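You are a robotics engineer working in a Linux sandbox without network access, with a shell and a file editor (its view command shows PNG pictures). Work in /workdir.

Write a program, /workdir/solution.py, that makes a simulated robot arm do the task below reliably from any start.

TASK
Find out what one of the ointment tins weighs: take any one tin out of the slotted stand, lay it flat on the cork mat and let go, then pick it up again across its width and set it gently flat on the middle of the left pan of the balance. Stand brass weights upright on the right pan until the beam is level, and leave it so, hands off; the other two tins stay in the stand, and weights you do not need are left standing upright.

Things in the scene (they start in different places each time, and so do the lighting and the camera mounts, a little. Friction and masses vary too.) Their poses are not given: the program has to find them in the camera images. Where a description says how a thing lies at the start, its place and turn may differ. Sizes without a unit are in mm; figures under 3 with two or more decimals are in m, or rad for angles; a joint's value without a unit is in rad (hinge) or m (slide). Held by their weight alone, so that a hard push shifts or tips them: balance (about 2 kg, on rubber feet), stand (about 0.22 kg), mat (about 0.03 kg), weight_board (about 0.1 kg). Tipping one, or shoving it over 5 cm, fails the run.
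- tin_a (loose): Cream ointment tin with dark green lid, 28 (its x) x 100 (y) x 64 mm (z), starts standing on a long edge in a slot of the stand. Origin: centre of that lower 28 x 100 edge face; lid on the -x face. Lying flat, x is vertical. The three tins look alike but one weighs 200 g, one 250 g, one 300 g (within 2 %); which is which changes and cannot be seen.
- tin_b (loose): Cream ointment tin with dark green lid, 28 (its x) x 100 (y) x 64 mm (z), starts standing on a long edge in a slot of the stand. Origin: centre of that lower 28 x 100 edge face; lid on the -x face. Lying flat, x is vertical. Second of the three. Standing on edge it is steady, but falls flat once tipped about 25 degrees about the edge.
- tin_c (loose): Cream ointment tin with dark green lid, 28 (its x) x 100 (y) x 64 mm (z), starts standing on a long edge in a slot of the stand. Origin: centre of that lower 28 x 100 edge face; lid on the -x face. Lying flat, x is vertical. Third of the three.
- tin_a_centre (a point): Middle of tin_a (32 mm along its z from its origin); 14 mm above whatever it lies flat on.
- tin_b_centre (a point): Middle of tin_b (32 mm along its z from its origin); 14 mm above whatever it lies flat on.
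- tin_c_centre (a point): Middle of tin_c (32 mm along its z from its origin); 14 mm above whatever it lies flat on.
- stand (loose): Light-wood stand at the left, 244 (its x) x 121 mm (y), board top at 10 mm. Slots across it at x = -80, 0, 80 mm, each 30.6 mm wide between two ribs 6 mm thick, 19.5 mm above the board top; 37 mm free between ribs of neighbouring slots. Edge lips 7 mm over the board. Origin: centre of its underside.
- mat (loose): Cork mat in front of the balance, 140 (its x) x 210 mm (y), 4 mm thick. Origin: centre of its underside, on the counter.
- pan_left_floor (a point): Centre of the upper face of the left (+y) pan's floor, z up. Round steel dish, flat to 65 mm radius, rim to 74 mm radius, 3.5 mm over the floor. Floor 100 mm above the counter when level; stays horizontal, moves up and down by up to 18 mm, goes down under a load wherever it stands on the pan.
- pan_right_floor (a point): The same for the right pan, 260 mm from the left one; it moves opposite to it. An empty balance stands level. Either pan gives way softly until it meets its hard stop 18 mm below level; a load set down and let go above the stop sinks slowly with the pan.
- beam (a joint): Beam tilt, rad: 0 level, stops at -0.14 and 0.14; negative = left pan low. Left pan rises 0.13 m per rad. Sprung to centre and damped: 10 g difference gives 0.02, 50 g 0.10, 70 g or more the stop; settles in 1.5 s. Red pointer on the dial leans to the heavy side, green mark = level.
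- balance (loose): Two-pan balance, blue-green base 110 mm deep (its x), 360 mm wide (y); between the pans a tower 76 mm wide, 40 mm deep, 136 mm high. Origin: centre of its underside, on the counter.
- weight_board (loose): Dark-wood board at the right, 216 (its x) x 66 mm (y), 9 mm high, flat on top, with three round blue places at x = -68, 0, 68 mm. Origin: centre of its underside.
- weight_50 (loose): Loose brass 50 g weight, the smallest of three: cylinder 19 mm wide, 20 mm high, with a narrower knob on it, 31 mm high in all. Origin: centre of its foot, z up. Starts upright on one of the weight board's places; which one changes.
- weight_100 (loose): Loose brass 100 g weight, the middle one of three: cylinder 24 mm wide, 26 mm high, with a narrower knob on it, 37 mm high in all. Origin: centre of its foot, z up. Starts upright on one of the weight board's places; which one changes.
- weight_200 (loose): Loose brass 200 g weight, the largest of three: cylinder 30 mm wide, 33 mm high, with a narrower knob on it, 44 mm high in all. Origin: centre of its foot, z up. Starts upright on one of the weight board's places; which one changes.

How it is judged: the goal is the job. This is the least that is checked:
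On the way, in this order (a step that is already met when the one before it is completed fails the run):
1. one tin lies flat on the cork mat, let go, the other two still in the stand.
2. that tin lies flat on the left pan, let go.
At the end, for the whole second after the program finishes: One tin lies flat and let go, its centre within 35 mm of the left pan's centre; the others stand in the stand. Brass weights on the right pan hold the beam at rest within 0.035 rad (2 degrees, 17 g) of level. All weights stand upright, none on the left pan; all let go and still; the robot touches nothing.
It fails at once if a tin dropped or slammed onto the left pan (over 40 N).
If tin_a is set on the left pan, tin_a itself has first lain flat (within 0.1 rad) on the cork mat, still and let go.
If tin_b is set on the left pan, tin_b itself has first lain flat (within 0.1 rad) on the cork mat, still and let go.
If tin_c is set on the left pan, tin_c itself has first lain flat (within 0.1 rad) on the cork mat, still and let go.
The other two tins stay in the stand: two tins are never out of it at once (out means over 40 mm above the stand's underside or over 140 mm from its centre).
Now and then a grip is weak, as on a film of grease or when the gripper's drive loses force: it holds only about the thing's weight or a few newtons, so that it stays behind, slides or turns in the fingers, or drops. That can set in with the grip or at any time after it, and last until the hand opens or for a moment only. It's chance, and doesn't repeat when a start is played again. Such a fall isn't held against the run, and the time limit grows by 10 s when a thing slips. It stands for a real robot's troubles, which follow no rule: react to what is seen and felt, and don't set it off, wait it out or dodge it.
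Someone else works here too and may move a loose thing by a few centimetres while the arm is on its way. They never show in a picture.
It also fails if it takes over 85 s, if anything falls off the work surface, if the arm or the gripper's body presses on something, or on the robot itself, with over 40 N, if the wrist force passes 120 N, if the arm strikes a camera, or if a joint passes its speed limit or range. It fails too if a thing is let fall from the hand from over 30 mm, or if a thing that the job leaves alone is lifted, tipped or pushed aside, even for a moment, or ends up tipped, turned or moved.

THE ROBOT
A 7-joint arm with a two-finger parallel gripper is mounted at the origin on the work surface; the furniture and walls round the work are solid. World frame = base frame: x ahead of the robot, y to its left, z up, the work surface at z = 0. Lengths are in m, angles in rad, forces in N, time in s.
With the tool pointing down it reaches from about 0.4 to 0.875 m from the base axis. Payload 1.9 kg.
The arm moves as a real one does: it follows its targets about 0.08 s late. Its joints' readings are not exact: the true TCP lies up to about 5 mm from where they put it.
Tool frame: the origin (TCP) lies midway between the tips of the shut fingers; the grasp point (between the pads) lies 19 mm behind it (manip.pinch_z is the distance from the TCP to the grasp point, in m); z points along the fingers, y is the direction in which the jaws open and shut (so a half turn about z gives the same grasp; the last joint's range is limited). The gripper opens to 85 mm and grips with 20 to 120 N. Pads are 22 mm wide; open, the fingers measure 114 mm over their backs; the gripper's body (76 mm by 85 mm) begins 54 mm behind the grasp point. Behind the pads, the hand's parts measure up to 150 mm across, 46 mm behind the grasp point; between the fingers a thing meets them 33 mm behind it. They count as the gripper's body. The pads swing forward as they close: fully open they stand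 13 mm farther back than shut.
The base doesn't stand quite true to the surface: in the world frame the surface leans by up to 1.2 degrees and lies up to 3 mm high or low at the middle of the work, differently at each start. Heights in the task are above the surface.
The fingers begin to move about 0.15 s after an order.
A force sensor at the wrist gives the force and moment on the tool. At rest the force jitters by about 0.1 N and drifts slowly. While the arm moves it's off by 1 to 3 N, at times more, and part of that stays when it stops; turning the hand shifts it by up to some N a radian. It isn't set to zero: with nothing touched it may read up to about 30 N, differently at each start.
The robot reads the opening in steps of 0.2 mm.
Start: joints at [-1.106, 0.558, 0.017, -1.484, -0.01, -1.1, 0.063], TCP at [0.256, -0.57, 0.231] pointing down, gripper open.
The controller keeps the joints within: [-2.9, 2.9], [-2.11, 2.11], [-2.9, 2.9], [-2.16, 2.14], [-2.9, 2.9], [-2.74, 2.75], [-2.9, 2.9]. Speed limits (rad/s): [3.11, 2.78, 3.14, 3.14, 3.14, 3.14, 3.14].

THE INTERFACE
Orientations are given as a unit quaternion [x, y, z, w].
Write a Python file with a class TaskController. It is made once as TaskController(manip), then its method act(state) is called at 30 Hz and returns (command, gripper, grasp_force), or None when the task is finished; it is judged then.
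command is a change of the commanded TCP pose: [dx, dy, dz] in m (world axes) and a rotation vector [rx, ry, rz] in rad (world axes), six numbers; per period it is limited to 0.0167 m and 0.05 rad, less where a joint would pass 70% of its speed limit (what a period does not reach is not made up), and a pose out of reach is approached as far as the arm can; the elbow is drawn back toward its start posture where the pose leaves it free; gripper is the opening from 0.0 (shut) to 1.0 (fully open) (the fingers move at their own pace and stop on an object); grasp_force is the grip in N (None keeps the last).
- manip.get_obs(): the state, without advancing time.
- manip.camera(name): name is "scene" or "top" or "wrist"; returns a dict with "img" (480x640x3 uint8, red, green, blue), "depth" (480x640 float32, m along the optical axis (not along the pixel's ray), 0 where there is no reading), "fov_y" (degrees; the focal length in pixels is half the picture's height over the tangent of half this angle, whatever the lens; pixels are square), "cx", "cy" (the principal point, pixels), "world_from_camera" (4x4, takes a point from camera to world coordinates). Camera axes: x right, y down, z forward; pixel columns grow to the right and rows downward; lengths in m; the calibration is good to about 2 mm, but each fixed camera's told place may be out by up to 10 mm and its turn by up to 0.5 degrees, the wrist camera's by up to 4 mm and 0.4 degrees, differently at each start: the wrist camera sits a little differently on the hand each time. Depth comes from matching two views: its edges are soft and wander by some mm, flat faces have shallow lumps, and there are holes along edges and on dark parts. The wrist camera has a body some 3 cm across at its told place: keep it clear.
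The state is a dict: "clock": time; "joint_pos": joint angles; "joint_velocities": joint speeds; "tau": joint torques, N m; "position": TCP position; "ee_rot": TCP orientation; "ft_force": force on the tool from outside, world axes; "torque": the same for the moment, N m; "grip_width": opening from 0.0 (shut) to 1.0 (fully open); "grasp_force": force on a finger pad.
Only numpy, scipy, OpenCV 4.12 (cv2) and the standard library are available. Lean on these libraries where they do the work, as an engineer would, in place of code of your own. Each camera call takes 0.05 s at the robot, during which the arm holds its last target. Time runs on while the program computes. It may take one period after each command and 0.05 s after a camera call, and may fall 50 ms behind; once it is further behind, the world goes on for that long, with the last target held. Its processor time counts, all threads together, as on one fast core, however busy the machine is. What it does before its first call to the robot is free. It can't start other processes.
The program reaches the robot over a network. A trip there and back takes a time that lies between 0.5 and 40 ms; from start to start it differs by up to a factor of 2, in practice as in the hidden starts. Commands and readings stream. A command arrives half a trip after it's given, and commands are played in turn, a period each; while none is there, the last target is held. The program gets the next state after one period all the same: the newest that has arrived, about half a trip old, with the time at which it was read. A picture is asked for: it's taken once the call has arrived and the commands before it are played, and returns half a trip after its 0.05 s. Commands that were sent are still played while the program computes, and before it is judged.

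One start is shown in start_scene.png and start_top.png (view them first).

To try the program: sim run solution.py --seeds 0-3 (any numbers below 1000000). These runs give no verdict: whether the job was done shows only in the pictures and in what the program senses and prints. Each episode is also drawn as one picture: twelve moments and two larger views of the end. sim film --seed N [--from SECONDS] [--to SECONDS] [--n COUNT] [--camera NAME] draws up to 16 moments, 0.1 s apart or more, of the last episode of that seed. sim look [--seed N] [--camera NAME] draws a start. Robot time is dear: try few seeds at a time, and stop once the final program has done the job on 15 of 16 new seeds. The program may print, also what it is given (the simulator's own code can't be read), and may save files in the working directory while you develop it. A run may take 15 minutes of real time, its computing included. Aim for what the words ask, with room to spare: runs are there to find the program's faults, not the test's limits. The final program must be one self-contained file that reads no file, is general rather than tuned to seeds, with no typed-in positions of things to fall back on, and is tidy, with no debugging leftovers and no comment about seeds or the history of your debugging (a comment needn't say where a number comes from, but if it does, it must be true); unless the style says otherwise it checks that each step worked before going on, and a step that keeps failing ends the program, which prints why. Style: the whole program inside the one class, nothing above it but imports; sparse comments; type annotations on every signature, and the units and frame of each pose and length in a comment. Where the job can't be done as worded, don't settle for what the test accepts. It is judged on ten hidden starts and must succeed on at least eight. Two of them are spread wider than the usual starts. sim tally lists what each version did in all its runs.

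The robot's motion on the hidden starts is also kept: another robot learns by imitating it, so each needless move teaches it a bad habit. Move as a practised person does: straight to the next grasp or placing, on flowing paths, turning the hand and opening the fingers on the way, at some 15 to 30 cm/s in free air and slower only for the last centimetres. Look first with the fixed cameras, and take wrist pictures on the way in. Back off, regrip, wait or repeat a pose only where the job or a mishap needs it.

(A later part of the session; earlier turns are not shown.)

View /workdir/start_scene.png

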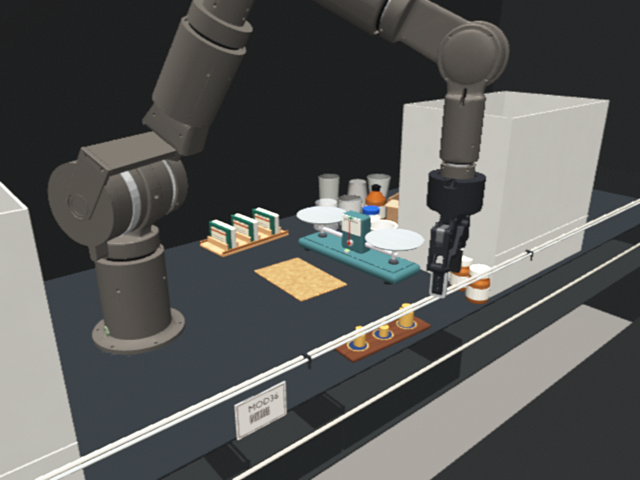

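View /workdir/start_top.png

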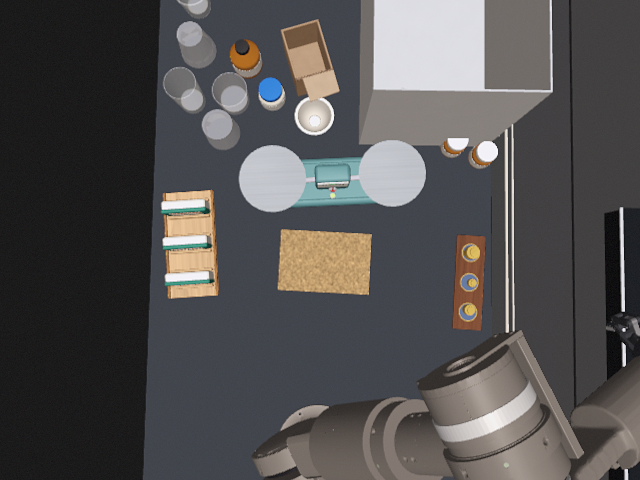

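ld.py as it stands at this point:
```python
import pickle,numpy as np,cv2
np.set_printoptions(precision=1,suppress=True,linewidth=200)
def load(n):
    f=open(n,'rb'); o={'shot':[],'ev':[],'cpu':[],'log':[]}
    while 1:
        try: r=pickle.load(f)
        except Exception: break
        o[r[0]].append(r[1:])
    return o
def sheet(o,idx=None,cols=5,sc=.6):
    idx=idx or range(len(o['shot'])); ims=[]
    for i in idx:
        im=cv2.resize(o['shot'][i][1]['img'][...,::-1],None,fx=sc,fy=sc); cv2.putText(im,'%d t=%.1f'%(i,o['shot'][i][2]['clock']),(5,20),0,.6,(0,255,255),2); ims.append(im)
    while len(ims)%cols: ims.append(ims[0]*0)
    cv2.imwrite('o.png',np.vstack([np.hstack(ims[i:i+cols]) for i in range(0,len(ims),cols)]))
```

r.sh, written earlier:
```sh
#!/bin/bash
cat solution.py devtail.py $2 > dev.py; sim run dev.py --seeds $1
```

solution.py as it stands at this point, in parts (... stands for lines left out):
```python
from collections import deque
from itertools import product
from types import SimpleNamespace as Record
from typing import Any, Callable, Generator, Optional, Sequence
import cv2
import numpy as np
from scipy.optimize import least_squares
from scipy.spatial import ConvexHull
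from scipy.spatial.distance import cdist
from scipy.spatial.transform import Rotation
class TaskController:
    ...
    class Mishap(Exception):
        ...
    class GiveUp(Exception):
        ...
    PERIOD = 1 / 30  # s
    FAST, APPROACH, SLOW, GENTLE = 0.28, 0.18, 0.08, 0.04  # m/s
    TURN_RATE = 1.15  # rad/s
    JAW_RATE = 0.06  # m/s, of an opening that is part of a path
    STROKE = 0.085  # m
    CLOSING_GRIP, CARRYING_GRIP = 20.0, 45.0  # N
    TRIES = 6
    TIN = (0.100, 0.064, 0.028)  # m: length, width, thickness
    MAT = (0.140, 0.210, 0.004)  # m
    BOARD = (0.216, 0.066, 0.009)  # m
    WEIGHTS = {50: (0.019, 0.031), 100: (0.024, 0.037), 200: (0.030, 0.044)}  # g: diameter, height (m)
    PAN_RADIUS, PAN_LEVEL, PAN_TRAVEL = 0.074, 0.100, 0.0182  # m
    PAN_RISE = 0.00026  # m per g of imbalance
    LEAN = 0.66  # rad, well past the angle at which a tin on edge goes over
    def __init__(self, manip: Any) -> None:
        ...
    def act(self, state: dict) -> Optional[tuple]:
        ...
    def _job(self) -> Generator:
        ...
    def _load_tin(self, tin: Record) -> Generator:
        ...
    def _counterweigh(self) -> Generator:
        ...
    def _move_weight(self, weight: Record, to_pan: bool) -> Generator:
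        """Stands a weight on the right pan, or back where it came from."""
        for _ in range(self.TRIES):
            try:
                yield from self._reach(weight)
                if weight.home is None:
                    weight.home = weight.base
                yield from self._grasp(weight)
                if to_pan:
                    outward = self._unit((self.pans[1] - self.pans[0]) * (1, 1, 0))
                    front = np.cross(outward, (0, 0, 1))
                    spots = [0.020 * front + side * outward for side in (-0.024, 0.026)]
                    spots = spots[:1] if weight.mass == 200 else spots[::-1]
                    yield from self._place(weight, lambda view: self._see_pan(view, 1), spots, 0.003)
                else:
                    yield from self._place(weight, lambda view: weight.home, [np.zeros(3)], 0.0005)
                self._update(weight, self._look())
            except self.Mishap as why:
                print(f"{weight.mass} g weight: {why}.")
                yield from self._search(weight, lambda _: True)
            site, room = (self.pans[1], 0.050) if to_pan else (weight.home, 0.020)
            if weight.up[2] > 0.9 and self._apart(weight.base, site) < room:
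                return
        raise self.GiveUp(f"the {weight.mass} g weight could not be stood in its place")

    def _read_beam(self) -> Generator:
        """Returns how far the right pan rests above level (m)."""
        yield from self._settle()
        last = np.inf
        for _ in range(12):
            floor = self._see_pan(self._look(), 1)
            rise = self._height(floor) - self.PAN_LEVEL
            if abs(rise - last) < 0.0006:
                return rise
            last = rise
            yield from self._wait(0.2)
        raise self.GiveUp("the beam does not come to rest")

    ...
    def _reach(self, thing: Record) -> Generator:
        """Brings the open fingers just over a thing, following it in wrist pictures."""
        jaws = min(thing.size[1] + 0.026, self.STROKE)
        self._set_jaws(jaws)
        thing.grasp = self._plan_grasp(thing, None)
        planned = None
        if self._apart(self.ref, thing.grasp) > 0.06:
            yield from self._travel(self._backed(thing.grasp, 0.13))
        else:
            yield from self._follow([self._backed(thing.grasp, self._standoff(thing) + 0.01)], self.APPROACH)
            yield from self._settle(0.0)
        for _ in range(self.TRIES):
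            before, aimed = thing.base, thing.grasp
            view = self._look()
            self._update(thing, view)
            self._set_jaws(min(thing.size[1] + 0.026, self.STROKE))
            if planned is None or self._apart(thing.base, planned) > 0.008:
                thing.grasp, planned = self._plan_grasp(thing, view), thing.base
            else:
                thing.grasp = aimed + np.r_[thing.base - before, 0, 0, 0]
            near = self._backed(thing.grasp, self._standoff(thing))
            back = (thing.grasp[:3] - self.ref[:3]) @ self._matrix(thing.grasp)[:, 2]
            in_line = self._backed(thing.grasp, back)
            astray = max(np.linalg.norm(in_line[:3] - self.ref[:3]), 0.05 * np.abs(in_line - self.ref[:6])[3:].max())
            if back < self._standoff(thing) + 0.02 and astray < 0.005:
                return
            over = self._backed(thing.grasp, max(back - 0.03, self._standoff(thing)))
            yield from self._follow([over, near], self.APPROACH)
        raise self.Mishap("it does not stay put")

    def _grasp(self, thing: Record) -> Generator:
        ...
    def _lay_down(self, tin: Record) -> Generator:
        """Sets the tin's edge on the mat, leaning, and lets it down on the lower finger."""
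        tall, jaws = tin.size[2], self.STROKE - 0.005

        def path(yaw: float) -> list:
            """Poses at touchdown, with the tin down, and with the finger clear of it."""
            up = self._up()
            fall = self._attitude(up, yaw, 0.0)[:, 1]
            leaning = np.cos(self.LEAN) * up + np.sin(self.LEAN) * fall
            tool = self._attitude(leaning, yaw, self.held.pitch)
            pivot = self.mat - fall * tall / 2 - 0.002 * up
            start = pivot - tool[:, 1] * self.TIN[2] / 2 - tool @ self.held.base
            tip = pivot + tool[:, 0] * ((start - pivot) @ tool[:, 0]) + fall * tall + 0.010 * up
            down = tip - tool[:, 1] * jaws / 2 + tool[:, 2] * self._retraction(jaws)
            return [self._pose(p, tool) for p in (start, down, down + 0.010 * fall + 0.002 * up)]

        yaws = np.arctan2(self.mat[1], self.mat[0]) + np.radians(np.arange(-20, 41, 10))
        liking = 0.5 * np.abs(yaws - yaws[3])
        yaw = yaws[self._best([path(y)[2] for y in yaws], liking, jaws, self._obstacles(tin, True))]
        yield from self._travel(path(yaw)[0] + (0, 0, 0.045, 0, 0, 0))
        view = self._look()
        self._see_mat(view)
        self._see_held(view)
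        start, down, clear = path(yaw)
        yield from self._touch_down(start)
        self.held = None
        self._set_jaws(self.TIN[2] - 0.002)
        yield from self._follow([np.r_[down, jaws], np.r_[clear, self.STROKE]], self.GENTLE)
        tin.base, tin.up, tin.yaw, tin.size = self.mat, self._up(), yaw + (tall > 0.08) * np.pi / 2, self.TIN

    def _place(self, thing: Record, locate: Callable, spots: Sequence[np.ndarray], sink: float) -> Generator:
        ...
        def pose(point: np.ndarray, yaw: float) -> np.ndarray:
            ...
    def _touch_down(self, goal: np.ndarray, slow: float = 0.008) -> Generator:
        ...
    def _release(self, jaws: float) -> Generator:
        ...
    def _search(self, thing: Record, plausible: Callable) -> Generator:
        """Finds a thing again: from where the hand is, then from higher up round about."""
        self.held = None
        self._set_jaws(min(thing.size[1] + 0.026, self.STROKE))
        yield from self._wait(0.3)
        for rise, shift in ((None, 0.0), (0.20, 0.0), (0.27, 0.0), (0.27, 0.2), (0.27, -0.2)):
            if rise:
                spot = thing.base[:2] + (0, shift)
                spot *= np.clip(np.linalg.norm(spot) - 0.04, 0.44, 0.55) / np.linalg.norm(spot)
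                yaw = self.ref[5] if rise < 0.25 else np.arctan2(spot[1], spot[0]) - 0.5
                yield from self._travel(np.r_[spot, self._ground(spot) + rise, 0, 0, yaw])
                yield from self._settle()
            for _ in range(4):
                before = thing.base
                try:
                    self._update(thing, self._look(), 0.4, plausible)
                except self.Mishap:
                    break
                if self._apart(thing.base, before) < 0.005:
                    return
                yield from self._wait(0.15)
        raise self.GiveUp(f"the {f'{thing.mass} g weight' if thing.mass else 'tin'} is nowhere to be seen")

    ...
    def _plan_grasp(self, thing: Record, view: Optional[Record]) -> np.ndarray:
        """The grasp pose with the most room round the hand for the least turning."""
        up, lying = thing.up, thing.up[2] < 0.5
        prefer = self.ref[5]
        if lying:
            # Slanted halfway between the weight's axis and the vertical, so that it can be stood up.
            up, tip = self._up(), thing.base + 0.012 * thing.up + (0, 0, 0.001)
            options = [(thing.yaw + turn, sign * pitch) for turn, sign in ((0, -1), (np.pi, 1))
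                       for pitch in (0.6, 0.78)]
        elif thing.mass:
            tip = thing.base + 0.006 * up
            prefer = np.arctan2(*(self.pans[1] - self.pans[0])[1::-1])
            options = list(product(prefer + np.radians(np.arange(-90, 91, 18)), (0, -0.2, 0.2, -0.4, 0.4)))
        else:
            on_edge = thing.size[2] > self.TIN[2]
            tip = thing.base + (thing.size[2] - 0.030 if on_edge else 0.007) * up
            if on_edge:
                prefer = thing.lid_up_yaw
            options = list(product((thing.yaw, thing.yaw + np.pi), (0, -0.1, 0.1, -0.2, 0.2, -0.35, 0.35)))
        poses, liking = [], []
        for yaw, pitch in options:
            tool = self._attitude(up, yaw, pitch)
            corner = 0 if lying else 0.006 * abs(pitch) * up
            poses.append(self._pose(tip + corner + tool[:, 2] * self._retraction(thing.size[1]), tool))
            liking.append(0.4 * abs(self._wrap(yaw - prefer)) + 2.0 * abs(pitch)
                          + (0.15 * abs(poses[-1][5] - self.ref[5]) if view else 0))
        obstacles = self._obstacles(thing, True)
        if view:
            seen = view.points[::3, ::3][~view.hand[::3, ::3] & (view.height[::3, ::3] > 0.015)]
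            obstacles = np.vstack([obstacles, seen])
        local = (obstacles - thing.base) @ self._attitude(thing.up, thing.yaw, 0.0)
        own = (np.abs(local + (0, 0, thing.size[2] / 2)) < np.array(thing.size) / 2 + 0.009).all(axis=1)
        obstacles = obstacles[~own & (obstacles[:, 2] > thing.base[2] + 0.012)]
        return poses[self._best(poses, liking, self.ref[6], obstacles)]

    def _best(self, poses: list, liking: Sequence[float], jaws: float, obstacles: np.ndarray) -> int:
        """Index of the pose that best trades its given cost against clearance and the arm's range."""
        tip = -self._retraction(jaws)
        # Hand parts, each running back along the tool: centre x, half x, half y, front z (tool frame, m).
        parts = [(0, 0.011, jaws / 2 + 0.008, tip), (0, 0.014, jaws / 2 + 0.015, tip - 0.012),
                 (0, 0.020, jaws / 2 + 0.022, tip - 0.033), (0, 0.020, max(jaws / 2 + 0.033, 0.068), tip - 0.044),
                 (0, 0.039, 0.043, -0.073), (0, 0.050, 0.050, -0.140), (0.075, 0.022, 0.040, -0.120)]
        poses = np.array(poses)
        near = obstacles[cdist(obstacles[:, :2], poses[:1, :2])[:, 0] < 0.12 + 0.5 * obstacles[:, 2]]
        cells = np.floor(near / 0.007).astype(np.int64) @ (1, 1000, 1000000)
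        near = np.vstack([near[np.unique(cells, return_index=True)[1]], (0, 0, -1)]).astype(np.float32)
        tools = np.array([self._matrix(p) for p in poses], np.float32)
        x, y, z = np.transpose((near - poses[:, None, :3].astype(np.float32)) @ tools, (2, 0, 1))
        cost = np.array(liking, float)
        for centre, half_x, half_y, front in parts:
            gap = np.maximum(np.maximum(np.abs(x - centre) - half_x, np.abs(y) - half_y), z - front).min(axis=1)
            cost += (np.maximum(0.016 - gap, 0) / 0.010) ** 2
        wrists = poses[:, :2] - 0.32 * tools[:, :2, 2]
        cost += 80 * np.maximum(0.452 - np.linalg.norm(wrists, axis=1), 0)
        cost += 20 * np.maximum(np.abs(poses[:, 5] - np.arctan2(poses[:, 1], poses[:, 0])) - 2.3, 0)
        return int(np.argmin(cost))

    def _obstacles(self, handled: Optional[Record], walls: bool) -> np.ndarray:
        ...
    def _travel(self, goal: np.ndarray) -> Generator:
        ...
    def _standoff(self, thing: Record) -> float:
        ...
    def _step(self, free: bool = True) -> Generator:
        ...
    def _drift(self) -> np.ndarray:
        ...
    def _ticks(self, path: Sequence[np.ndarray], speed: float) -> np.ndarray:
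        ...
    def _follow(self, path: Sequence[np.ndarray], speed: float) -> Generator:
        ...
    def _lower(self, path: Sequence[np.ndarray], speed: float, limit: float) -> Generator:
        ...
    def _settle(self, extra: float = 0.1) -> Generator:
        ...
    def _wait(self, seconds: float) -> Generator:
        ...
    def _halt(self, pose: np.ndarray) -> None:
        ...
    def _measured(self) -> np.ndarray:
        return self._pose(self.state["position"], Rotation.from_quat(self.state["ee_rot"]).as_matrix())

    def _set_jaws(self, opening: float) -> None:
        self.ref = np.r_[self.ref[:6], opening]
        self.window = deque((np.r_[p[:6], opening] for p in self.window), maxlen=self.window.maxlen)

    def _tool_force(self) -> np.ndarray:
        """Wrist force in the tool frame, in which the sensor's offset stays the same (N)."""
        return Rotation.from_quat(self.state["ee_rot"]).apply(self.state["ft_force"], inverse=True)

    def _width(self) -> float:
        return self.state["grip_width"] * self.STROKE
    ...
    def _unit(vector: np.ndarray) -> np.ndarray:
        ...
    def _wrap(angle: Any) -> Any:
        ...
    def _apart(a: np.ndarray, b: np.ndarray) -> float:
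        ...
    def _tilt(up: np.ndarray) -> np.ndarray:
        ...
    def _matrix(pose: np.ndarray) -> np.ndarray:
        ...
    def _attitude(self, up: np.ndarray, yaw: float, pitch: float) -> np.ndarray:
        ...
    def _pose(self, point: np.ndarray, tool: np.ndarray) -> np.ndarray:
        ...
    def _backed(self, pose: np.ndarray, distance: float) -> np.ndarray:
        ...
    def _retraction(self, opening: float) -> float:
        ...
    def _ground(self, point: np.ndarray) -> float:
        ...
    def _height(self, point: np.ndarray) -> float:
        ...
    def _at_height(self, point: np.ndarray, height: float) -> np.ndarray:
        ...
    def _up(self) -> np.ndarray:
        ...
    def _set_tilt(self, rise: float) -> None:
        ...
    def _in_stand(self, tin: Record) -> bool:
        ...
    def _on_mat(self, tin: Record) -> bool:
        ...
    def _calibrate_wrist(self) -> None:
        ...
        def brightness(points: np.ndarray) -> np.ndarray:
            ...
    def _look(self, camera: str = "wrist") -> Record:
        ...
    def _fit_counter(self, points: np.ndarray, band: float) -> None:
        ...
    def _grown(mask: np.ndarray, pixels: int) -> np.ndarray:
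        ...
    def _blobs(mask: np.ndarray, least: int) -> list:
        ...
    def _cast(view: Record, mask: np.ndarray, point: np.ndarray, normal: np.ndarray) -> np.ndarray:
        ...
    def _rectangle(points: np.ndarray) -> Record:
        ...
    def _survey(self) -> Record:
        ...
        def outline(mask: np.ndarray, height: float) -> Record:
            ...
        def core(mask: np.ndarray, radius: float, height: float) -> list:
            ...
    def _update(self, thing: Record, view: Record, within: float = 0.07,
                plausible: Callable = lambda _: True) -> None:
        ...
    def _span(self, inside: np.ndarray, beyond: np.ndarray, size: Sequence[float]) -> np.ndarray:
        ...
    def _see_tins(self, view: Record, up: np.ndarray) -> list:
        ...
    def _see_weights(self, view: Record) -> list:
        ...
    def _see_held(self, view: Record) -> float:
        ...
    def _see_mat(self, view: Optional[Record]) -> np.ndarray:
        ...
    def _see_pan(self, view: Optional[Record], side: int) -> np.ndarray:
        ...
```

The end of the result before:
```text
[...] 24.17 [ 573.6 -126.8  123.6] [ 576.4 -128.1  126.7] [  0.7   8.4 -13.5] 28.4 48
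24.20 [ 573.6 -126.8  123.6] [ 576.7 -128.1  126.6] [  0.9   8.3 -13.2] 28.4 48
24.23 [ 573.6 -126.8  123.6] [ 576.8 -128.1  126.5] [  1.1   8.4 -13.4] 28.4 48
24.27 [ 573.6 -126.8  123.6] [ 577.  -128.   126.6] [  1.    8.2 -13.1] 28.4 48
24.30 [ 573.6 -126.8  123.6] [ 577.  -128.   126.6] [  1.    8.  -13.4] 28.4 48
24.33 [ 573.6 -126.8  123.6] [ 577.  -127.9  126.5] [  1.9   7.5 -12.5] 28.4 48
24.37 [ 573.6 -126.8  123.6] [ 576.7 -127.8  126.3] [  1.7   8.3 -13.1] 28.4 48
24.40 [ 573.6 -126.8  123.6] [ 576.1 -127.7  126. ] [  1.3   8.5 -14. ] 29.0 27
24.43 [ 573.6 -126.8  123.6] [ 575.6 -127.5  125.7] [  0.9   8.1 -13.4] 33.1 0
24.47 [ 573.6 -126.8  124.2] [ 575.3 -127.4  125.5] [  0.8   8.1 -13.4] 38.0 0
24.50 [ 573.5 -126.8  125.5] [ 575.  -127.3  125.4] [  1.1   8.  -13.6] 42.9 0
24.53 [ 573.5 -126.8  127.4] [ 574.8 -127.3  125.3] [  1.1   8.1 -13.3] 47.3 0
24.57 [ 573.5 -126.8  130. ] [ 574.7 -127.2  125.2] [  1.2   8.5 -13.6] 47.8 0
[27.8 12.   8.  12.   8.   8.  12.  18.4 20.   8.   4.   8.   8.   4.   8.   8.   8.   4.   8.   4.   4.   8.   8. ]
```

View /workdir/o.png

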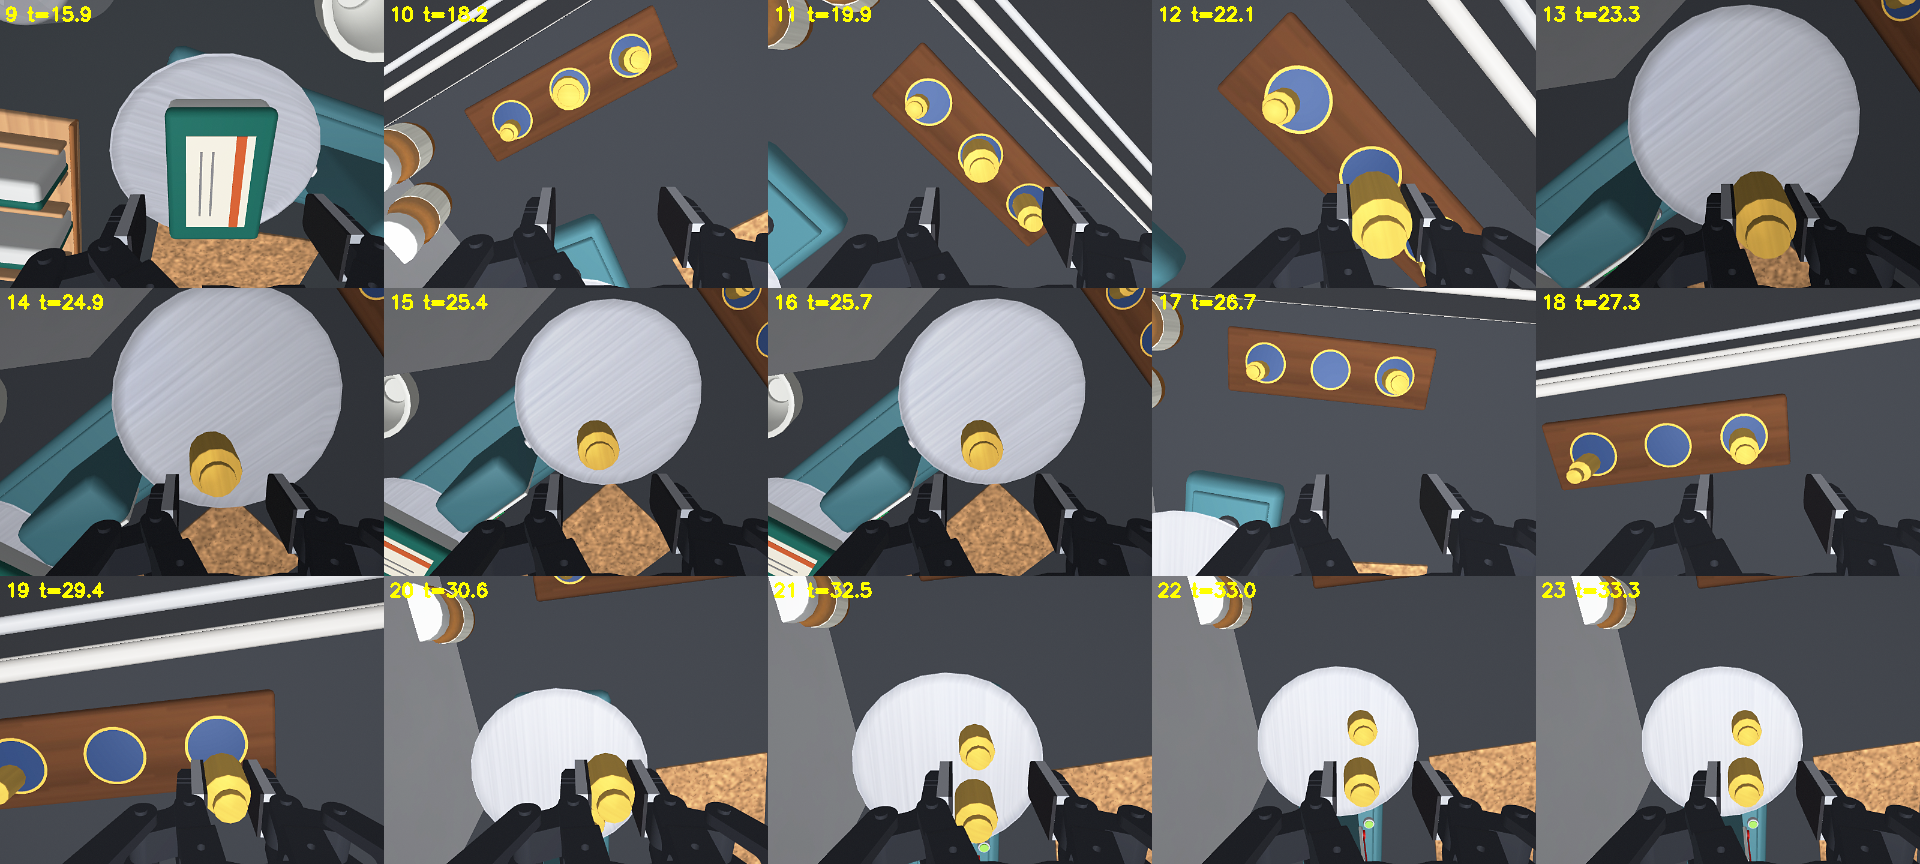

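```bash
cd /workdir; python3 - <<'E'
exec(open('ed.py').read())
block("        # Hand parts, each","        poses = np.array(poses)",'''        # Hand parts, each running back along the tool: centre x, half x, half y, front z, room wanted (tool frame, m).
        parts = [(0, 0.011, jaws / 2 + 0.008, tip, 0.010),
                 (0, 0.014, jaws / 2 + 0.015, tip - 0.012, 0.010),
                 (0, 0.020, jaws / 2 + 0.022, tip - 0.035, 0.010),
                 (0, 0.020, max(jaws / 2 + 0.033, 0.068), tip - 0.044, 0.012),
                 (0, 0.039, 0.043, -0.073, 0.018),
                 (0, 0.050, 0.050, -0.140, 0.020),
                 (0, 0.065, 0.065, -0.260, 0.020),
                 (0.075, 0.022, 0.040, -0.120, 0.025)]
''')
rep("half_y, front in parts","half_y, front, room in parts")
rep("np.maximum(0.016 - gap, 0) / 0.010","np.maximum(room - gap, 0) / 0.008")
rep("(0.15 * abs(poses[-1][5] - self.ref[5]) if view else 0))","(0.6 * abs(poses[-1][5] - self.ref[5]) if view else 0))")
rep("spots, 0.003)","spots, 0.005)")
rep('''        jaws = min(thing.size[1] + 0.026, self.STROKE)
        self._set_jaws(jaws)
''','''        self._open_for(thing)
''')
rep("self._set_jaws(min(thing.size[1] + 0.026, self.STROKE))","self._open_for(thing)",2)
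rep('''    def _tool_force''','''    def _open_for(self, thing: Record) -> None:
        self._set_jaws(min(thing.size[1] + 0.023, self.STROKE))

    def _tool_force''')
rep('''                self._update(weight, self._look())
''','''                view = self._look()
                self._update(weight, view)
                if to_pan:
                    self._see_pan(view, 1)
''')
block("        yield from self._settle()\n        last = np.inf",'        raise self.GiveUp("the beam does not','''        for _ in range(12):
            before = self._height(self.pans[1])
            yield from self._wait(0.3)
            height = self._height(self._see_pan(self._look(), 1))
            if abs(height - before) < 0.0007:
                return height - self.PAN_LEVEL
''')
save()
E
./r.sh 1-4
```

```text
seed 1: ran (24.31 s)
  peaks (forces smoothed over 0.04 s; joint_speed as a share of its limit): {'wrist_N': 15.09, 'joint_speed': 0.53}
  printed:
    d/r_19750_1479.pkl
    0.00 #0 eye [1.2 1.  2.5]
    0.00 #1 mat [423.   71.2   2.3] pans [ 594.9  124.2   95.9  624.9 -137.3   94.3] tin [397.3 278.5   9.6] {50: array([ 565., -247.,    5.]), 100: array([ 434., -286.,    5.]), 200: array([ 500., -266.,    5.])}
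    0.00 #1 plan [397.8 278.4  42.7] [ 0.3  0.9 88.9]
    3.27 #2 see 0 [400.8 268.8  11.4] h 8.9 yaw 89.3 tilt 0.0 (0.1, 0.028, 0.064) tcp [386.  204.1 179.9]
    3.27 #2 plan [401.3 268.7  44.5] [ 0.1  0.8 89.3]
    3.83 #3 see 0 [401.2 269.3  11. ] h 8.8 yaw 89.7 tilt 0.0 (0.1, 0.028, 0.064) tcp [406.  275.4 140.2]
    4.88 #3 lowered False err [-0.2 -0.5  0.9] dF [-0.3 -0.7  0.7] att [ 0.1  0.8 89.3]
    5.88 #4 held moved 0.7 [ 1.8  0.  34.5] pitch 0.1 w 27.3 f 50.6
    7.21 #5 mat [433.5  59.3   5.3]
    7.21 #5 held moved 0.2 [ 2.1  0.  34.5] pitch 0.1 w 27.3 f 50.6
    8.31 #5 lowered False err [3.3 0.3 1.9] dF [ 0.1  1.1 -0.2] att [35.7 13.  19.5]
    9.47 #5 plan [433.5  59.3   5.7] [ 0.   0.5 19.6]
    10.38 #6 see 0 [436.1  61.    5.4] h 4.0 yaw 19.0 tilt 0.0 (0.1, 0.064, 0.028) tcp [440.6  63.4  63.6]
    10.38 #6 plan [436.1  61.    5.8] [ 0.1  0.7 19. ]
    11.51 #6 lowered False err [-1.4 -1.   0.5] dF [-0.2  0.3 -1.5] att [ 0.1  0.7 19. ]
    12.51 #7 held moved 0.9 [-0.2  0.   0.9] pitch 0.0 w 62.9 f 43.6
    13.60 #8 pan 0 [601.6 111.4  99.4] h 100.02
    13.60 #8 held moved 0.1 [-0.2  0.   0.9] pitch 0.0 w 62.9 f 41.4
    14.79 #8 lowered False err [-0.8 -0.5  0.7] dF [ 0.6 -0.3  0.4] att [ 0.2  0.8 19. ]
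    15.49 #9 see 0 [601.2 111.7  81.3] h 81.9 yaw 18.9 tilt 0.0 (0.1, 0.064, 0.028) tcp [596.4 109.3 119.1]
    15.49 #9 plan [ 499.6 -266.5    9.5] [  0.3   0.9 -83.5]
    17.15 #10 see 200 [ 511.9 -272.3   10.1] h 8.9 yaw 0.0 tilt 0.0 (0.03, 0.03, 0.044) tcp [ 515.6 -204.3  147.4]
    17.15 #10 plan [ 512.  -272.3   15. ] [ -0.    0.5 -83.5]
    17.65 #11 see 200 [ 511.5 -273.6   10.1] h 8.9 yaw 0.0 tilt 0.0 (0.03, 0.03, 0.044) tcp [ 506.3 -274.4  119.6]
    18.82 #11 lowered False err [-1.2 -0.4  0.5] dF [-0.5 -0.5 -0.3] att [ -0.    0.5 -83.5]
    19.82 #12 held moved 0.2 [-0.1 -0.   4. ] pitch -0.0 w 28.6 f 48.4
    20.88 #13 pan 1 [ 634.1 -145.3  117.7] h 118.06
    20.88 #13 held moved 0.2 [-0.1 -0.   4. ] pitch -0.0 w 28.6 f 48.6
    21.80 #13 lowered False err [-0.1  0.5  1.1] dF [0.5 0.6 1.7] att [  0.1   0.4 -98.5]
    22.50 #14 see 200 [ 610.8 -124.5   99.8] h 100.0 yaw 0.0 tilt 0.0 (0.03, 0.03, 0.044) tcp [ 606.3 -124.   145.5]
    22.50 #14 pan 1 [ 634.9 -145.8   99.3] h 99.67
    22.89 #15 pan 1 [ 635.3 -145.7   99. ] h 99.29
    The beam is level: the tin weighs 200 g.
seed 2: stopped at 27.06 s: the force at the wrist passed 120 N (27.06 s)
  peaks (forces smoothed over 0.04 s; joint_speed as a share of its limit): {'wrist_N': 127.02, 'joint_speed': 0.49}; upsets: ['balance was moved 19 mm at 8.0 s']
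  printed:
    d/r_19750_1484.pkl
    0.00 #0 eye [ 2.8 -2.3  1.2]
    0.00 #1 mat [427.7  38.5   7.9] pans [ 619.5   82.7  106.3  593.9 -176.3  102.1] tin [424.9 317.5  18. ] {50: array([ 567., -310.,    8.]), 100: array([ 432., -291.,    8.]), 200: array([ 500., -301.,    8.])}
    0.00 #1 plan [424.6 317.   51.1] [ 0.9 -0.5 84.8]
    3.38 #2 see 0 [414.5 317.3  14. ] h 9.2 yaw 85.7 tilt 0.0 (0.1, 0.028, 0.064) tcp [410.2 248.5 186.1]
    3.38 #2 plan [414.2 316.7  47. ] [ 1.  -0.6 85.7]
    3.96 #3 see 0 [414.  320.1  13.8] h 9.3 yaw 86.5 tilt 0.0 (0.1, 0.028, 0.064) tcp [416.  323.6 140.6]
    5.01 #3 lowered False err [-0.3 -0.7  0.6] dF [ 0.  -1.1 -1.8] att [ 1.  -0.6 85.7]
    6.01 #4 held moved 0.8 [ 0.6  0.  34.2] pitch -0.0 w 27.3 f 51.2
    7.32 #5 mat [423.9  35.1   4.1]
    7.32 #5 held moved 0.0 [ 0.6  0.  34.1] pitch -0.0 w 27.3 f 51.3
    8.40 #5 lowered False err [ 1.1 -0.5  1.3] dF [ 0.1  0.8 -0.5] att [37.1  9.3 15.2]
    9.57 #5 plan [423.3  34.9   5.2] [-0.8  4.8 15.2]
    10.47 #6 see 0 [425.4  39.    4.4] h 4.2 yaw 14.2 tilt 0.0 (0.1, 0.064, 0.028) tcp [433.4  39.5  62.2]
    10.47 #6 plan [424.7  38.8   5.4] [-0.7  5.  14.3]
    11.57 #6 lowered False err [-1.1 -1.1  0.5] dF [ 0.4  0.1 -0.7] att [-0.7  5.  14.3]
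    12.57 #7 held moved 0.9 [0.5 0.  1.7] pitch -5.7 w 62.7 f 58.1
    13.72 #8 pan 0 [625.8  73.3 102.6] h 100.34
    13.72 #8 held moved 0.1 [0.5 0.  1.8] pitch -5.7 w 62.7 f 58.2
    14.94 #8 lowered False err [-0.4 -0.7  0.7] dF [-0.7 -0.6 -0.3] att [-0.7  5.  14.3]
    15.61 #9 see 0 [626.5  73.5  84.4] h 82.3 yaw 14.3 tilt 0.0 (0.1, 0.064, 0.028) tcp [624.   72.1 126.4]
    15.61 #9 plan [ 499.7 -300.9   13.3] [  0.9  -0.5 -95.6]
    17.39 #10 see 200 [ 501.6 -302.8    5.5] h 9.0 yaw 0.0 tilt 0.0 (0.03, 0.03, 0.044) tcp [ 511.  -246.2  150.3]
    17.39 #10 plan [ 501.6 -302.9   10.5] [  0.7  -0.4 -95.6]
    17.91 #11 see 200 [ 500.9 -303.5    5.4] h 8.9 yaw 0.0 tilt 0.0 (0.03, 0.03, 0.044) tcp [ 503.6 -309.8  115.2]
    19.06 #11 lowered False err [-0.8 -0.5  0.3] dF [ 0.   1.  -0.6] att [  0.7  -0.4 -95.6]
    20.06 #12 held moved -0.4 [-0.5  0.   4.2] pitch -0.0 w 28.6 f 48.4
    21.14 #13 pan 1 [ 602.6 -183.4  117.2] h 118.48
    21.14 #13 held moved -0.3 [-0.5  0.   4.2] pitch -0.0 w 28.6 f 48.5
    22.06 #13 lowered False err [ 0.4 -0.1  1.3] dF [ 0.9 -0.2  2.4] att [  0.8  -0.5 -95.6]
    22.73 #14 see 200 [ 584.2 -159.1  117.4] h 118.4 yaw 0.0 tilt 0.0 (0.03, 0.03, 0.044) tcp [ 579.6 -158.5  147.5]
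    22.73 #14 pan 1 [ 602.7 -184.3  117.1] h 118.37
    23.11 #15 pan 1 [ 603.  -184.1  117.2] h 118.44
    23.11 #15 plan [ 432.4 -291.6   13.8] [  0.9  -0.5 -95.6]
    23.95 #16 see 100 [ 424.3 -299.8    5. ] h 9.0 yaw 0.0 tilt 0.0 (0.024, 0.024, 0.037) tcp [ 481.4 -253.2  162.5]
    23.95 #16 plan [ 424.2 -299.9   10.3] [  0.7  -0.4 -95.6]
    24.53 #17 see 100 [ 423.7 -300.6    5. ] h 9.1 yaw 0.0 tilt 0.0 (0.024, 0.024, 0.037) tcp [ 424.8 -305.9  107. ]
    25.57 #17 lowered False err [-0.9 -0.5  0.3] dF [ 0.4  0.7 -0.7] att [  0.7  -0.4 -95.6]
    26.57 #18 held moved 25.2 [-0.6 -0.  30.7] pitch -0.0 w 21.2 f 0.0
    100 g weight: the hand ran into something.
seed 3: ran (25.65 s)
  peaks (forces smoothed over 0.04 s; joint_speed as a share of its limit): {'wrist_N': 18.48, 'joint_speed': 0.58}; upsets: ['balance was moved 25 mm at 6.9 s']
  printed:
    d/r_19750_1482.pkl
    0.00 #0 eye [-0.8 -1.8  3.5]
    0.00 #1 mat [463.4 -54.4   5.3] pans [ 619.7   93.   103.9  627.1 -169.2  104.7] tin [393.2 286.3   9.1] {50: array([ 389., -297.,   11.]), 100: array([ 521., -329.,   11.]), 200: array([ 455., -313.,   11.])}
    0.00 #1 plan [392.6 286.4  42.2] [-0.1 -1.1 86.1]
    3.28 #2 see 0 [390.8 303.4   9.2] h 8.9 yaw 86.8 tilt 0.0 (0.1, 0.028, 0.064) tcp [377.7 215.3 179.2]
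    3.28 #2 plan [390.1 303.1  42.3] [ 0.5 -1.2 86.8]
    3.87 #3 see 0 [390.8 298.5   8.6] h 8.9 yaw 87.4 tilt 0.0 (0.1, 0.028, 0.064) tcp [393.6 304.3 135.8]
    4.92 #3 lowered False err [-0.3 -0.7  0.7] dF [-0.8 -0.8 -1.2] att [ 0.5 -1.2 86.8]
    5.92 #4 held moved 0.9 [ 1.4  0.  34.4] pitch 0.1 w 27.3 f 51.2
    7.70 #5 mat [467.8 -49.7   2.8]
    7.70 #5 held moved 0.3 [ 0.9  0.  34.4] pitch 0.1 w 27.3 f 51.3
    8.75 #5 lowered False err [ 2.4 -1.6  1.7] dF [ 0.3  1.2 -1.1] att [ 36.5 -12.3 -16.7]
    9.92 #5 plan [467.8 -49.7   3.3] [  0.3  -1.6 -16.7]
    10.82 #6 see 0 [470.8 -49.2   2.9] h 4.1 yaw 162.2 tilt 0.0 (0.1, 0.064, 0.028) tcp [465.1 -47.1  58.1]
    10.82 #6 plan [470.8 -49.2   3.3] [  0.5  -1.5 -17.8]
    11.93 #6 lowered False err [-0.1 -0.2  0.9] dF [ 1.1 -0.1  0.3] att [  0.5  -1.5 -17.8]
    12.93 #7 held moved 0.8 [-0.3  0.   0. ] pitch 0.0 w 62.7 f 57.3
    14.15 #8 pan 0 [604.8 122.6 103.7] h 99.85
    14.15 #8 held moved 0.2 [-0.8  0.   0.1] pitch 0.0 w 62.7 f 57.4
    15.50 #8 lowered False err [-0.4  0.   0.8] dF [0.4 0.6 0.4] att [  0.7  -1.4 -17.8]
    16.20 #9 see 0 [605.9 122.4  85.2] h 81.9 yaw 162.5 tilt 0.0 (0.1, 0.064, 0.028) tcp [599.3 120.1 124.4]
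    16.20 #9 plan [ 454.8 -312.8   15.7] [ -0.1  -1.1 -88.4]
    17.94 #10 see 200 [ 463.4 -310.8    6.8] h 9.0 yaw 0.0 tilt 0.0 (0.03, 0.03, 0.044) tcp [ 468.5 -248.6  150.8]
    17.94 #10 plan [ 463.3 -310.9   11.8] [  0.4  -1.7 -52.4]
    18.86 #11 see 200 [ 462.2 -311.4    6.7] h 8.9 yaw 0.0 tilt 0.0 (0.03, 0.03, 0.044) tcp [ 460.4 -315.4  114.1]
    20.01 #11 lowered False err [-0.7  0.1  0.6] dF [ 0.2 -0.  -0.4] att [  0.4  -1.7 -52.4]
    21.01 #12 held moved 1.3 [ 0.5 -0.   4.8] pitch 0.1 w 28.4 f 48.4
    22.26 #13 pan 1 [ 613.6 -134.8  120.5] h 118.02
    22.26 #13 held moved 1.3 [ 0.5 -0.   4.8] pitch 0.1 w 28.4 f 48.6
    23.18 #13 lowered False err [0.3 0.9 1.3] dF [ 0.2 -0.3  1.2] att [  0.4  -1.7 -82.4]
    23.88 #14 see 200 [ 592.  -112.3  102.8] h 100.9 yaw 0.0 tilt 0.0 (0.03, 0.03, 0.044) tcp [ 586.5 -110.8  150.5]
    23.88 #14 pan 1 [ 615.4 -135.   103.3] h 100.92
    24.26 #15 pan 1 [ 615.7 -134.8  103.1] h 100.49
    The beam is level: the tin weighs 200 g.
seed 4: ran (31.68 s)
  peaks (forces smoothed over 0.04 s; joint_speed as a share of its limit): {'wrist_N': 12.36, 'joint_speed': 0.45}
  printed:
    d/r_19750_1483.pkl
    0.00 #0 eye [-1.  -1.8 -1.5]
    0.00 #1 mat [404.9 -92.1  -2.3] pans [ 616.4   86.3   90.4  585.6 -168.8   91.9] tin [435.2 301.5   1.6] {50: array([ 536., -319.,    3.]), 100: array([ 469., -310.,    3.]), 200: array([ 401., -302.,    3.])}
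    0.00 #1 plan [435.6 301.7  34.7] [-0.3  0.7 85.9]
    3.35 #2 see 0 [436.1 299.3  12.5] h 9.2 yaw 87.2 tilt 0.0 (0.1, 0.028, 0.064) tcp [422.  232.7 171.7]
    3.35 #2 plan [436.4 299.3  45.6] [-0.   0.6 87.2]
    3.83 #3 see 0 [436.4 297.2  12.3] h 9.1 yaw 87.1 tilt 0.0 (0.1, 0.028, 0.064) tcp [438.4 304.  139.5]
    4.88 #3 lowered False err [-0.3 -0.7  0.7] dF [ 0.5  0.1 -0.1] att [-0.   0.6 87.2]
    5.88 #4 held moved 0.4 [ 2.8  0.  34. ] pitch 0.0 w 27.3 f 51.1
    7.59 #5 mat [ 416.2 -101.     8.3]
    7.59 #5 held moved 0.2 [ 3.3  0.  34. ] pitch 0.0 w 27.3 f 51.2
    8.57 #5 lowered False err [ 0.6 -0.5  1.4] dF [-0.9 -1.3 -0.6] att [ 36.5  -8.3 -12.8]
    9.74 #5 plan [ 415.5 -100.8    9.3] [  0.9   5.7 -12.8]
    10.64 #6 see 0 [420.1 -98.9   8.5] h 4.1 yaw 166.4 tilt 0.0 (0.1, 0.064, 0.028) tcp [421.7 -98.7  63.6]
    10.64 #6 plan [419.5 -98.8   9.5] [  1.3   6.  -13.7]
    11.76 #6 lowered False err [ 0.1 -0.3  1. ] dF [0.7 0.6 0.4] att [  1.3   6.  -13.7]
    12.76 #7 held moved 0.8 [-0.2  0.   0.8] pitch -5.7 w 62.7 f 57.7
    14.18 #8 pan 0 [618.8  86.2 102.5] h 100.27
    14.18 #8 held moved 4.0 [0.4 0.  4.9] pitch -5.7 w 62.5 f 57.7
    15.15 #8 lowered False err [ 0.5 -0.1  1.1] dF [-1.  -1.  -0.5] att [  1.5   6.  -13.7]
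    15.85 #9 see 0 [619.3  86.2  84.3] h 82.3 yaw 166.6 tilt 0.0 (0.1, 0.064, 0.028) tcp [618.4  84.3 128.2]
    15.85 #9 plan [ 401.2 -301.8    7.9] [ -0.3   0.7 -96.9]
    17.53 #10 see 200 [ 416.5 -306.6   14.3] h 8.9 yaw 0.0 tilt 0.0 (0.03, 0.03, 0.044) tcp [ 441.4 -242.7  148.4]
    17.53 #10 plan [ 416.5 -306.6   19.2] [  -0.2    0.2 -132.9]
    18.35 #11 see 200 [ 415.4 -308.2   14.6] h 9.0 yaw 0.0 tilt 0.0 (0.03, 0.03, 0.044) tcp [ 409.1 -305.7  111.1]
    19.50 #11 lowered False err [-0.3  0.1  0.8] dF [0.2 1.1 1. ] att [  -0.2    0.2 -132.9]
    20.50 #12 held moved 4.9 [-0.2 -0.   9.7] pitch -0.1 w 28.4 f 47.7
    21.72 #13 pan 1 [ 597.5 -171.3  122.1] h 118.48
    21.72 #13 held moved -0.0 [-0.2  0.   9.7] pitch -0.1 w 28.4 f 47.8
    22.63 #13 lowered False err [ 3.  -0.7  2.9] dF [ 0.8 -0.7  2.4] att [  -0.1   -0.  -132.9]
    23.33 #14 see 200 [ 580.5 -145.8  117.1] h 113.7 yaw 0.0 tilt 0.0 (0.03, 0.03, 0.044) tcp [ 575.3 -144.6  157.3]
    23.33 #14 pan 1 [ 597.9 -171.8  117. ] h 113.53
    23.72 #15 pan 1 [ 598.1 -171.9  116.9] h 113.42
    23.72 #15 plan [ 536.1 -318.5    8.6] [ -0.3   0.7 -96.9]
    24.50 #16 see 50 [ 550.5 -328.4   13.4] h 9.1 yaw 0.0 tilt 0.0 (0.019, 0.019, 0.031) tcp [ 556.9 -259.4  169.2]
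    24.50 #16 plan [ 550.5 -328.4   19. ] [ -0.2   0.2 -96.9]
    25.05 #17 see 50 [ 549.1 -329.4   13.4] h 9.0 yaw 0.0 tilt 0.0 (0.019, 0.019, 0.031) tcp [ 547.8 -327.6  107.3]
    26.03 #17 lowered False err [-0.8 -0.6  0.8] dF [ 0.6  1.7 -0.1] att [ -0.2   0.2 -96.9]
    27.03 #18 held moved 0.2 [-0.  -0.   6.2] pitch -0.0 w 16.7 f 46.0
    27.92 #19 pan 1 [ 595.6 -171.4  117.1] h 113.44
    27.92 #19 held moved 0.3 [-0.  -0.   6.2] pitch -0.0 w 16.7 f 46.0
    29.20 #19 lowered False err [-0.4 -0.   1.2] dF [-0.2 -0.1 -0.3] att [ -0.1   0.2 -96.9]
    29.90 #20 see 50 [ 572.4 -194.9  103.8] h 100.1 yaw 0.0 tilt 0.0 (0.019, 0.019, 0.031) tcp [ 568.1 -193.7  146.8]
    29.90 #20 pan 1 [ 595.8 -171.4  103.7] h 100.09
    30.28 #21 pan 1 [ 596.  -171.3  103.3] h 99.75
    The beam is level: the tin weighs 250 g.
seed 1 drawn, picture: /workdir/pics/film_15_1.png
seed 2 drawn, picture: /workdir/pics/film_15_2.png
seed 3 drawn, picture: /workdir/pics/film_15_3.png
seed 4 drawn, picture: /workdir/pics/film_15_4.png
4 run
```

```bash
cd /workdir; python3 - <<'E'
from ld import *
o=load('d/r_19750_1484.pkl')
for st,tg,h in o['log']:
    t=st['clock']
    if 25.8<t: print('%.2f'%t,tg[:3]*1000,st['position']*1000,st['ft_force'],'%.1f %.1f'%(st['grip_width']*85,st['grasp_force']))
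print()
o=load('d/r_19750_1483.pkl')
for st,tg,h in o['log']:
    t=st['clock']
    if (12.7<t<14.2 or 19.8<t<20.7): print('%.2f %.1f %.1f |'%(t,st['grip_width']*85,st['grasp_force']),end=' ')
E
sim film --seed 2 --from 25.6 --to 27.05 --n 12 --camera wrist
```

```text
25.81 [ 423.6 -300.7   10.4] [ 422.9 -301.2   10.5] [ -1.   -3.9 -11.8] 40.0 0.0
25.84 [ 423.6 -300.7   10.4] [ 423.  -301.2   10.5] [ -1.   -3.8 -11.8] 35.1 0.0
25.88 [ 423.6 -300.7   10.4] [ 423.  -301.2   10.5] [ -1.   -4.  -11.7] 30.0 0.0
25.91 [ 423.6 -300.7   10.4] [ 423.  -301.2   10.5] [ -1.   -3.9 -11.8] 25.1 0.0
25.94 [ 423.6 -300.7   10.4] [ 423.  -301.2   10.6] [-1.7 -3.3 -6.8] 22.9 22.1
25.98 [ 423.6 -300.7   10.4] [ 423.  -301.2   10.5] [-1.3 -3.1 -4.6] 22.9 22.3
26.01 [ 423.6 -300.7   10.6] [ 423.  -301.3   10.5] [-1.2 -2.7 -3.8] 22.9 22.3
26.04 [ 423.6 -300.7   11. ] [ 423.  -301.2   10.5] [-1.2 -2.7 -3.9] 22.9 22.3
26.07 [ 423.6 -300.7   11.6] [ 423.  -301.3   10.5] [-1.1 -2.7 -4.1] 22.9 22.3
26.11 [ 423.6 -300.7   12.4] [ 423.  -301.2   10.5] [ -0.4  -4.6 -12. ] 22.9 21.6
26.14 [ 423.6 -300.7   13.3] [ 423.  -301.2   10.5] [ -1.1  -3.9 -12.2] 22.9 21.7
26.18 [ 423.6 -300.8   14.5] [ 423.  -301.3   10.5] [ -0.9  -4.  -12.6] 23.1 16.5
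26.21 [ 423.6 -300.8   15.9] [ 423.  -301.2   10.5] [ -1.   -3.9 -12.1] 23.5 6.2
26.24 [ 423.6 -300.8   17.4] [ 423.1 -301.3   10.7] [ -1.4  -3.9 -12.3] 23.7 3.7
26.27 [ 423.5 -300.8   19.5] [ 423.2 -301.3   11.3] [ -1.2  -4.2 -12.6] 23.7 3.6
26.31 [ 423.5 -300.8   21.8] [ 423.  -301.1   12.3] [ -1.3  -4.2 -12.6] 23.7 3.5
26.34 [ 423.5 -300.9   24.5] [ 422.7 -300.7   13.7] [ -0.9  -3.7 -12.7] 23.7 3.3
26.38 [ 423.5 -300.9   27.5] [ 422.6 -300.3   15.5] [ -0.7  -3.8 -12.8] 23.7 3.0
26.41 [ 423.5 -301.    30.8] [ 422.4 -300.    17.6] [ -0.5  -3.9 -12.2] 23.7 2.8
26.44 [ 423.4 -301.    34.5] [ 422.2 -299.6   20.1] [ -0.2  -4.2 -12. ] 23.7 2.4
26.48 [ 423.4 -301.1   38.4] [ 422.1 -299.2   22.8] [ -0.1  -4.1 -12.5] 23.7 1.9
26.51 [ 423.4 -301.1   42.6] [ 421.9 -298.7   25.9] [ -0.9  -4.1 -12.3] 23.5 2.0
26.54 [ 423.3 -301.2   47.2] [ 421.6 -298.2   29.2] [ -0.7  -4.6 -12.4] 23.3 2.8
26.57 [ 423.3 -301.2   46.9] [ 421.2 -297.7   32.8] [ -0.   -3.9 -13.2] 21.2 0.0
26.69 [ 423.3 -301.2   46.3] [ 419.7 -299.6   46.2] [ -0.9  -3.4 -11.4] 9.6 0.0
26.73 [ 423.3 -301.1   45.4] [ 420.6 -300.8   48.4] [ -1.7  -4.  -11.2] 4.1 0.0
26.76 [ 423.4 -301.1   44.3] [ 421.3 -301.6   49.3] [ -0.7  -4.4 -10.9] 0.6 0.0
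26.79 [ 423.4 -301.1   42.8] [ 421.7 -301.8   49.4] [ -1.2  -4.2 -11.7] 0.0 0.0
26.82 [ 423.4 -301.1   41.1] [ 422.  -301.8   49.4] [ -0.9  -4.  -10.9] 0.0 0.0
26.86 [ 423.4 -301.1   39. ] [ 421.9 -301.7   48.9] [ -1.1  -4.1 -11.4] 0.0 0.0
26.89 [ 423.4 -301.    36.7] [ 421.6 -301.4   48. ] [ -1.1  -3.7 -11.7] 0.0 0.0
26.93 [ 423.4 -301.    34. ] [ 421.7 -301.5   46.5] [ -2.3  -3.7 -12.1] 0.0 0.0
26.96 [ 423.5 -301.    31.4] [ 422.  -302.    44.6] [ -1.7  -4.3 -12.1] 0.0 0.0
26.99 [ 423.5 -300.9   28.8] [ 422.4 -302.4   42.3] [ -2.   -3.2 -12.1] 0.0 0.0
27.02 [ 423.4 -301.1   44.3] [ 422.8 -303.2   41.1] [ -7.6   5.9 115.2] 0.0 63.4

12.72 62.7 57.7 | 12.76 62.7 57.7 | 12.88 62.7 57.6 | 12.91 62.7 57.6 | 12.94 62.7 57.7 | 12.97 62.7 57.7 | 13.01 62.7 57.7 | 13.04 62.7 57.7 | 13.07 62.7 57.7 | 13.11 62.7 57.7 | 13.14 62.7 57.7 | 13.18 62.7 57.7 | 13.21 62.7 57.7 | 13.24 62.7 57.7 | 13.28 62.7 57.7 | 13.31 62.7 57.7 | 13.34 62.7 57.7 | 13.38 62.7 57.7 | 13.41 62.7 57.7 | 13.44 62.7 57.6 | 13.47 62.7 57.6 | 13.51 63.3 26.6 | 13.54 63.3 20.0 | 13.57 63.3 18.0 | 13.61 62.5 57.6 | 13.64 62.5 57.6 | 13.68 62.5 57.6 | 13.71 62.5 57.6 | 13.74 62.5 57.7 | 13.78 62.5 57.7 | 13.81 62.5 57.7 | 13.84 62.5 57.7 | 13.88 62.5 57.7 | 13.91 62.5 57.7 | 13.94 62.5 57.7 | 13.97 62.5 57.7 | 14.01 62.5 57.7 | 14.04 62.5 57.7 | 14.07 62.5 57.7 | 14.11 62.5 57.7 | 14.14 62.5 57.7 | 14.18 62.5 57.7 | 19.83 32.4 0.0 | 19.87 29.2 23.0 | 19.90 29.2 23.0 | 19.93 29.2 23.0 | 19.97 29.2 23.0 | 20.00 29.2 23.0 | 20.03 29.2 23.0 | 20.07 29.2 22.7 | 20.10 29.2 22.1 | 20.13 29.2 21.4 | 20.17 29.2 20.9 | 20.20 29.2 20.4 | 20.23 29.2 19.9 | 20.27 28.4 47.7 | 20.30 28.4 47.7 | 20.33 28.4 47.7 | 20.37 28.4 47.7 | 20.40 28.4 47.7 | 20.43 28.4 47.7 | 20.47 28.4 47.7 | 20.50 28.4 47.7 | 20.62 28.4 47.8 | 20.65 28.4 47.8 | 20.68 28.4 47.8 | picture: /workdir/pics/part_1_2.png
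```

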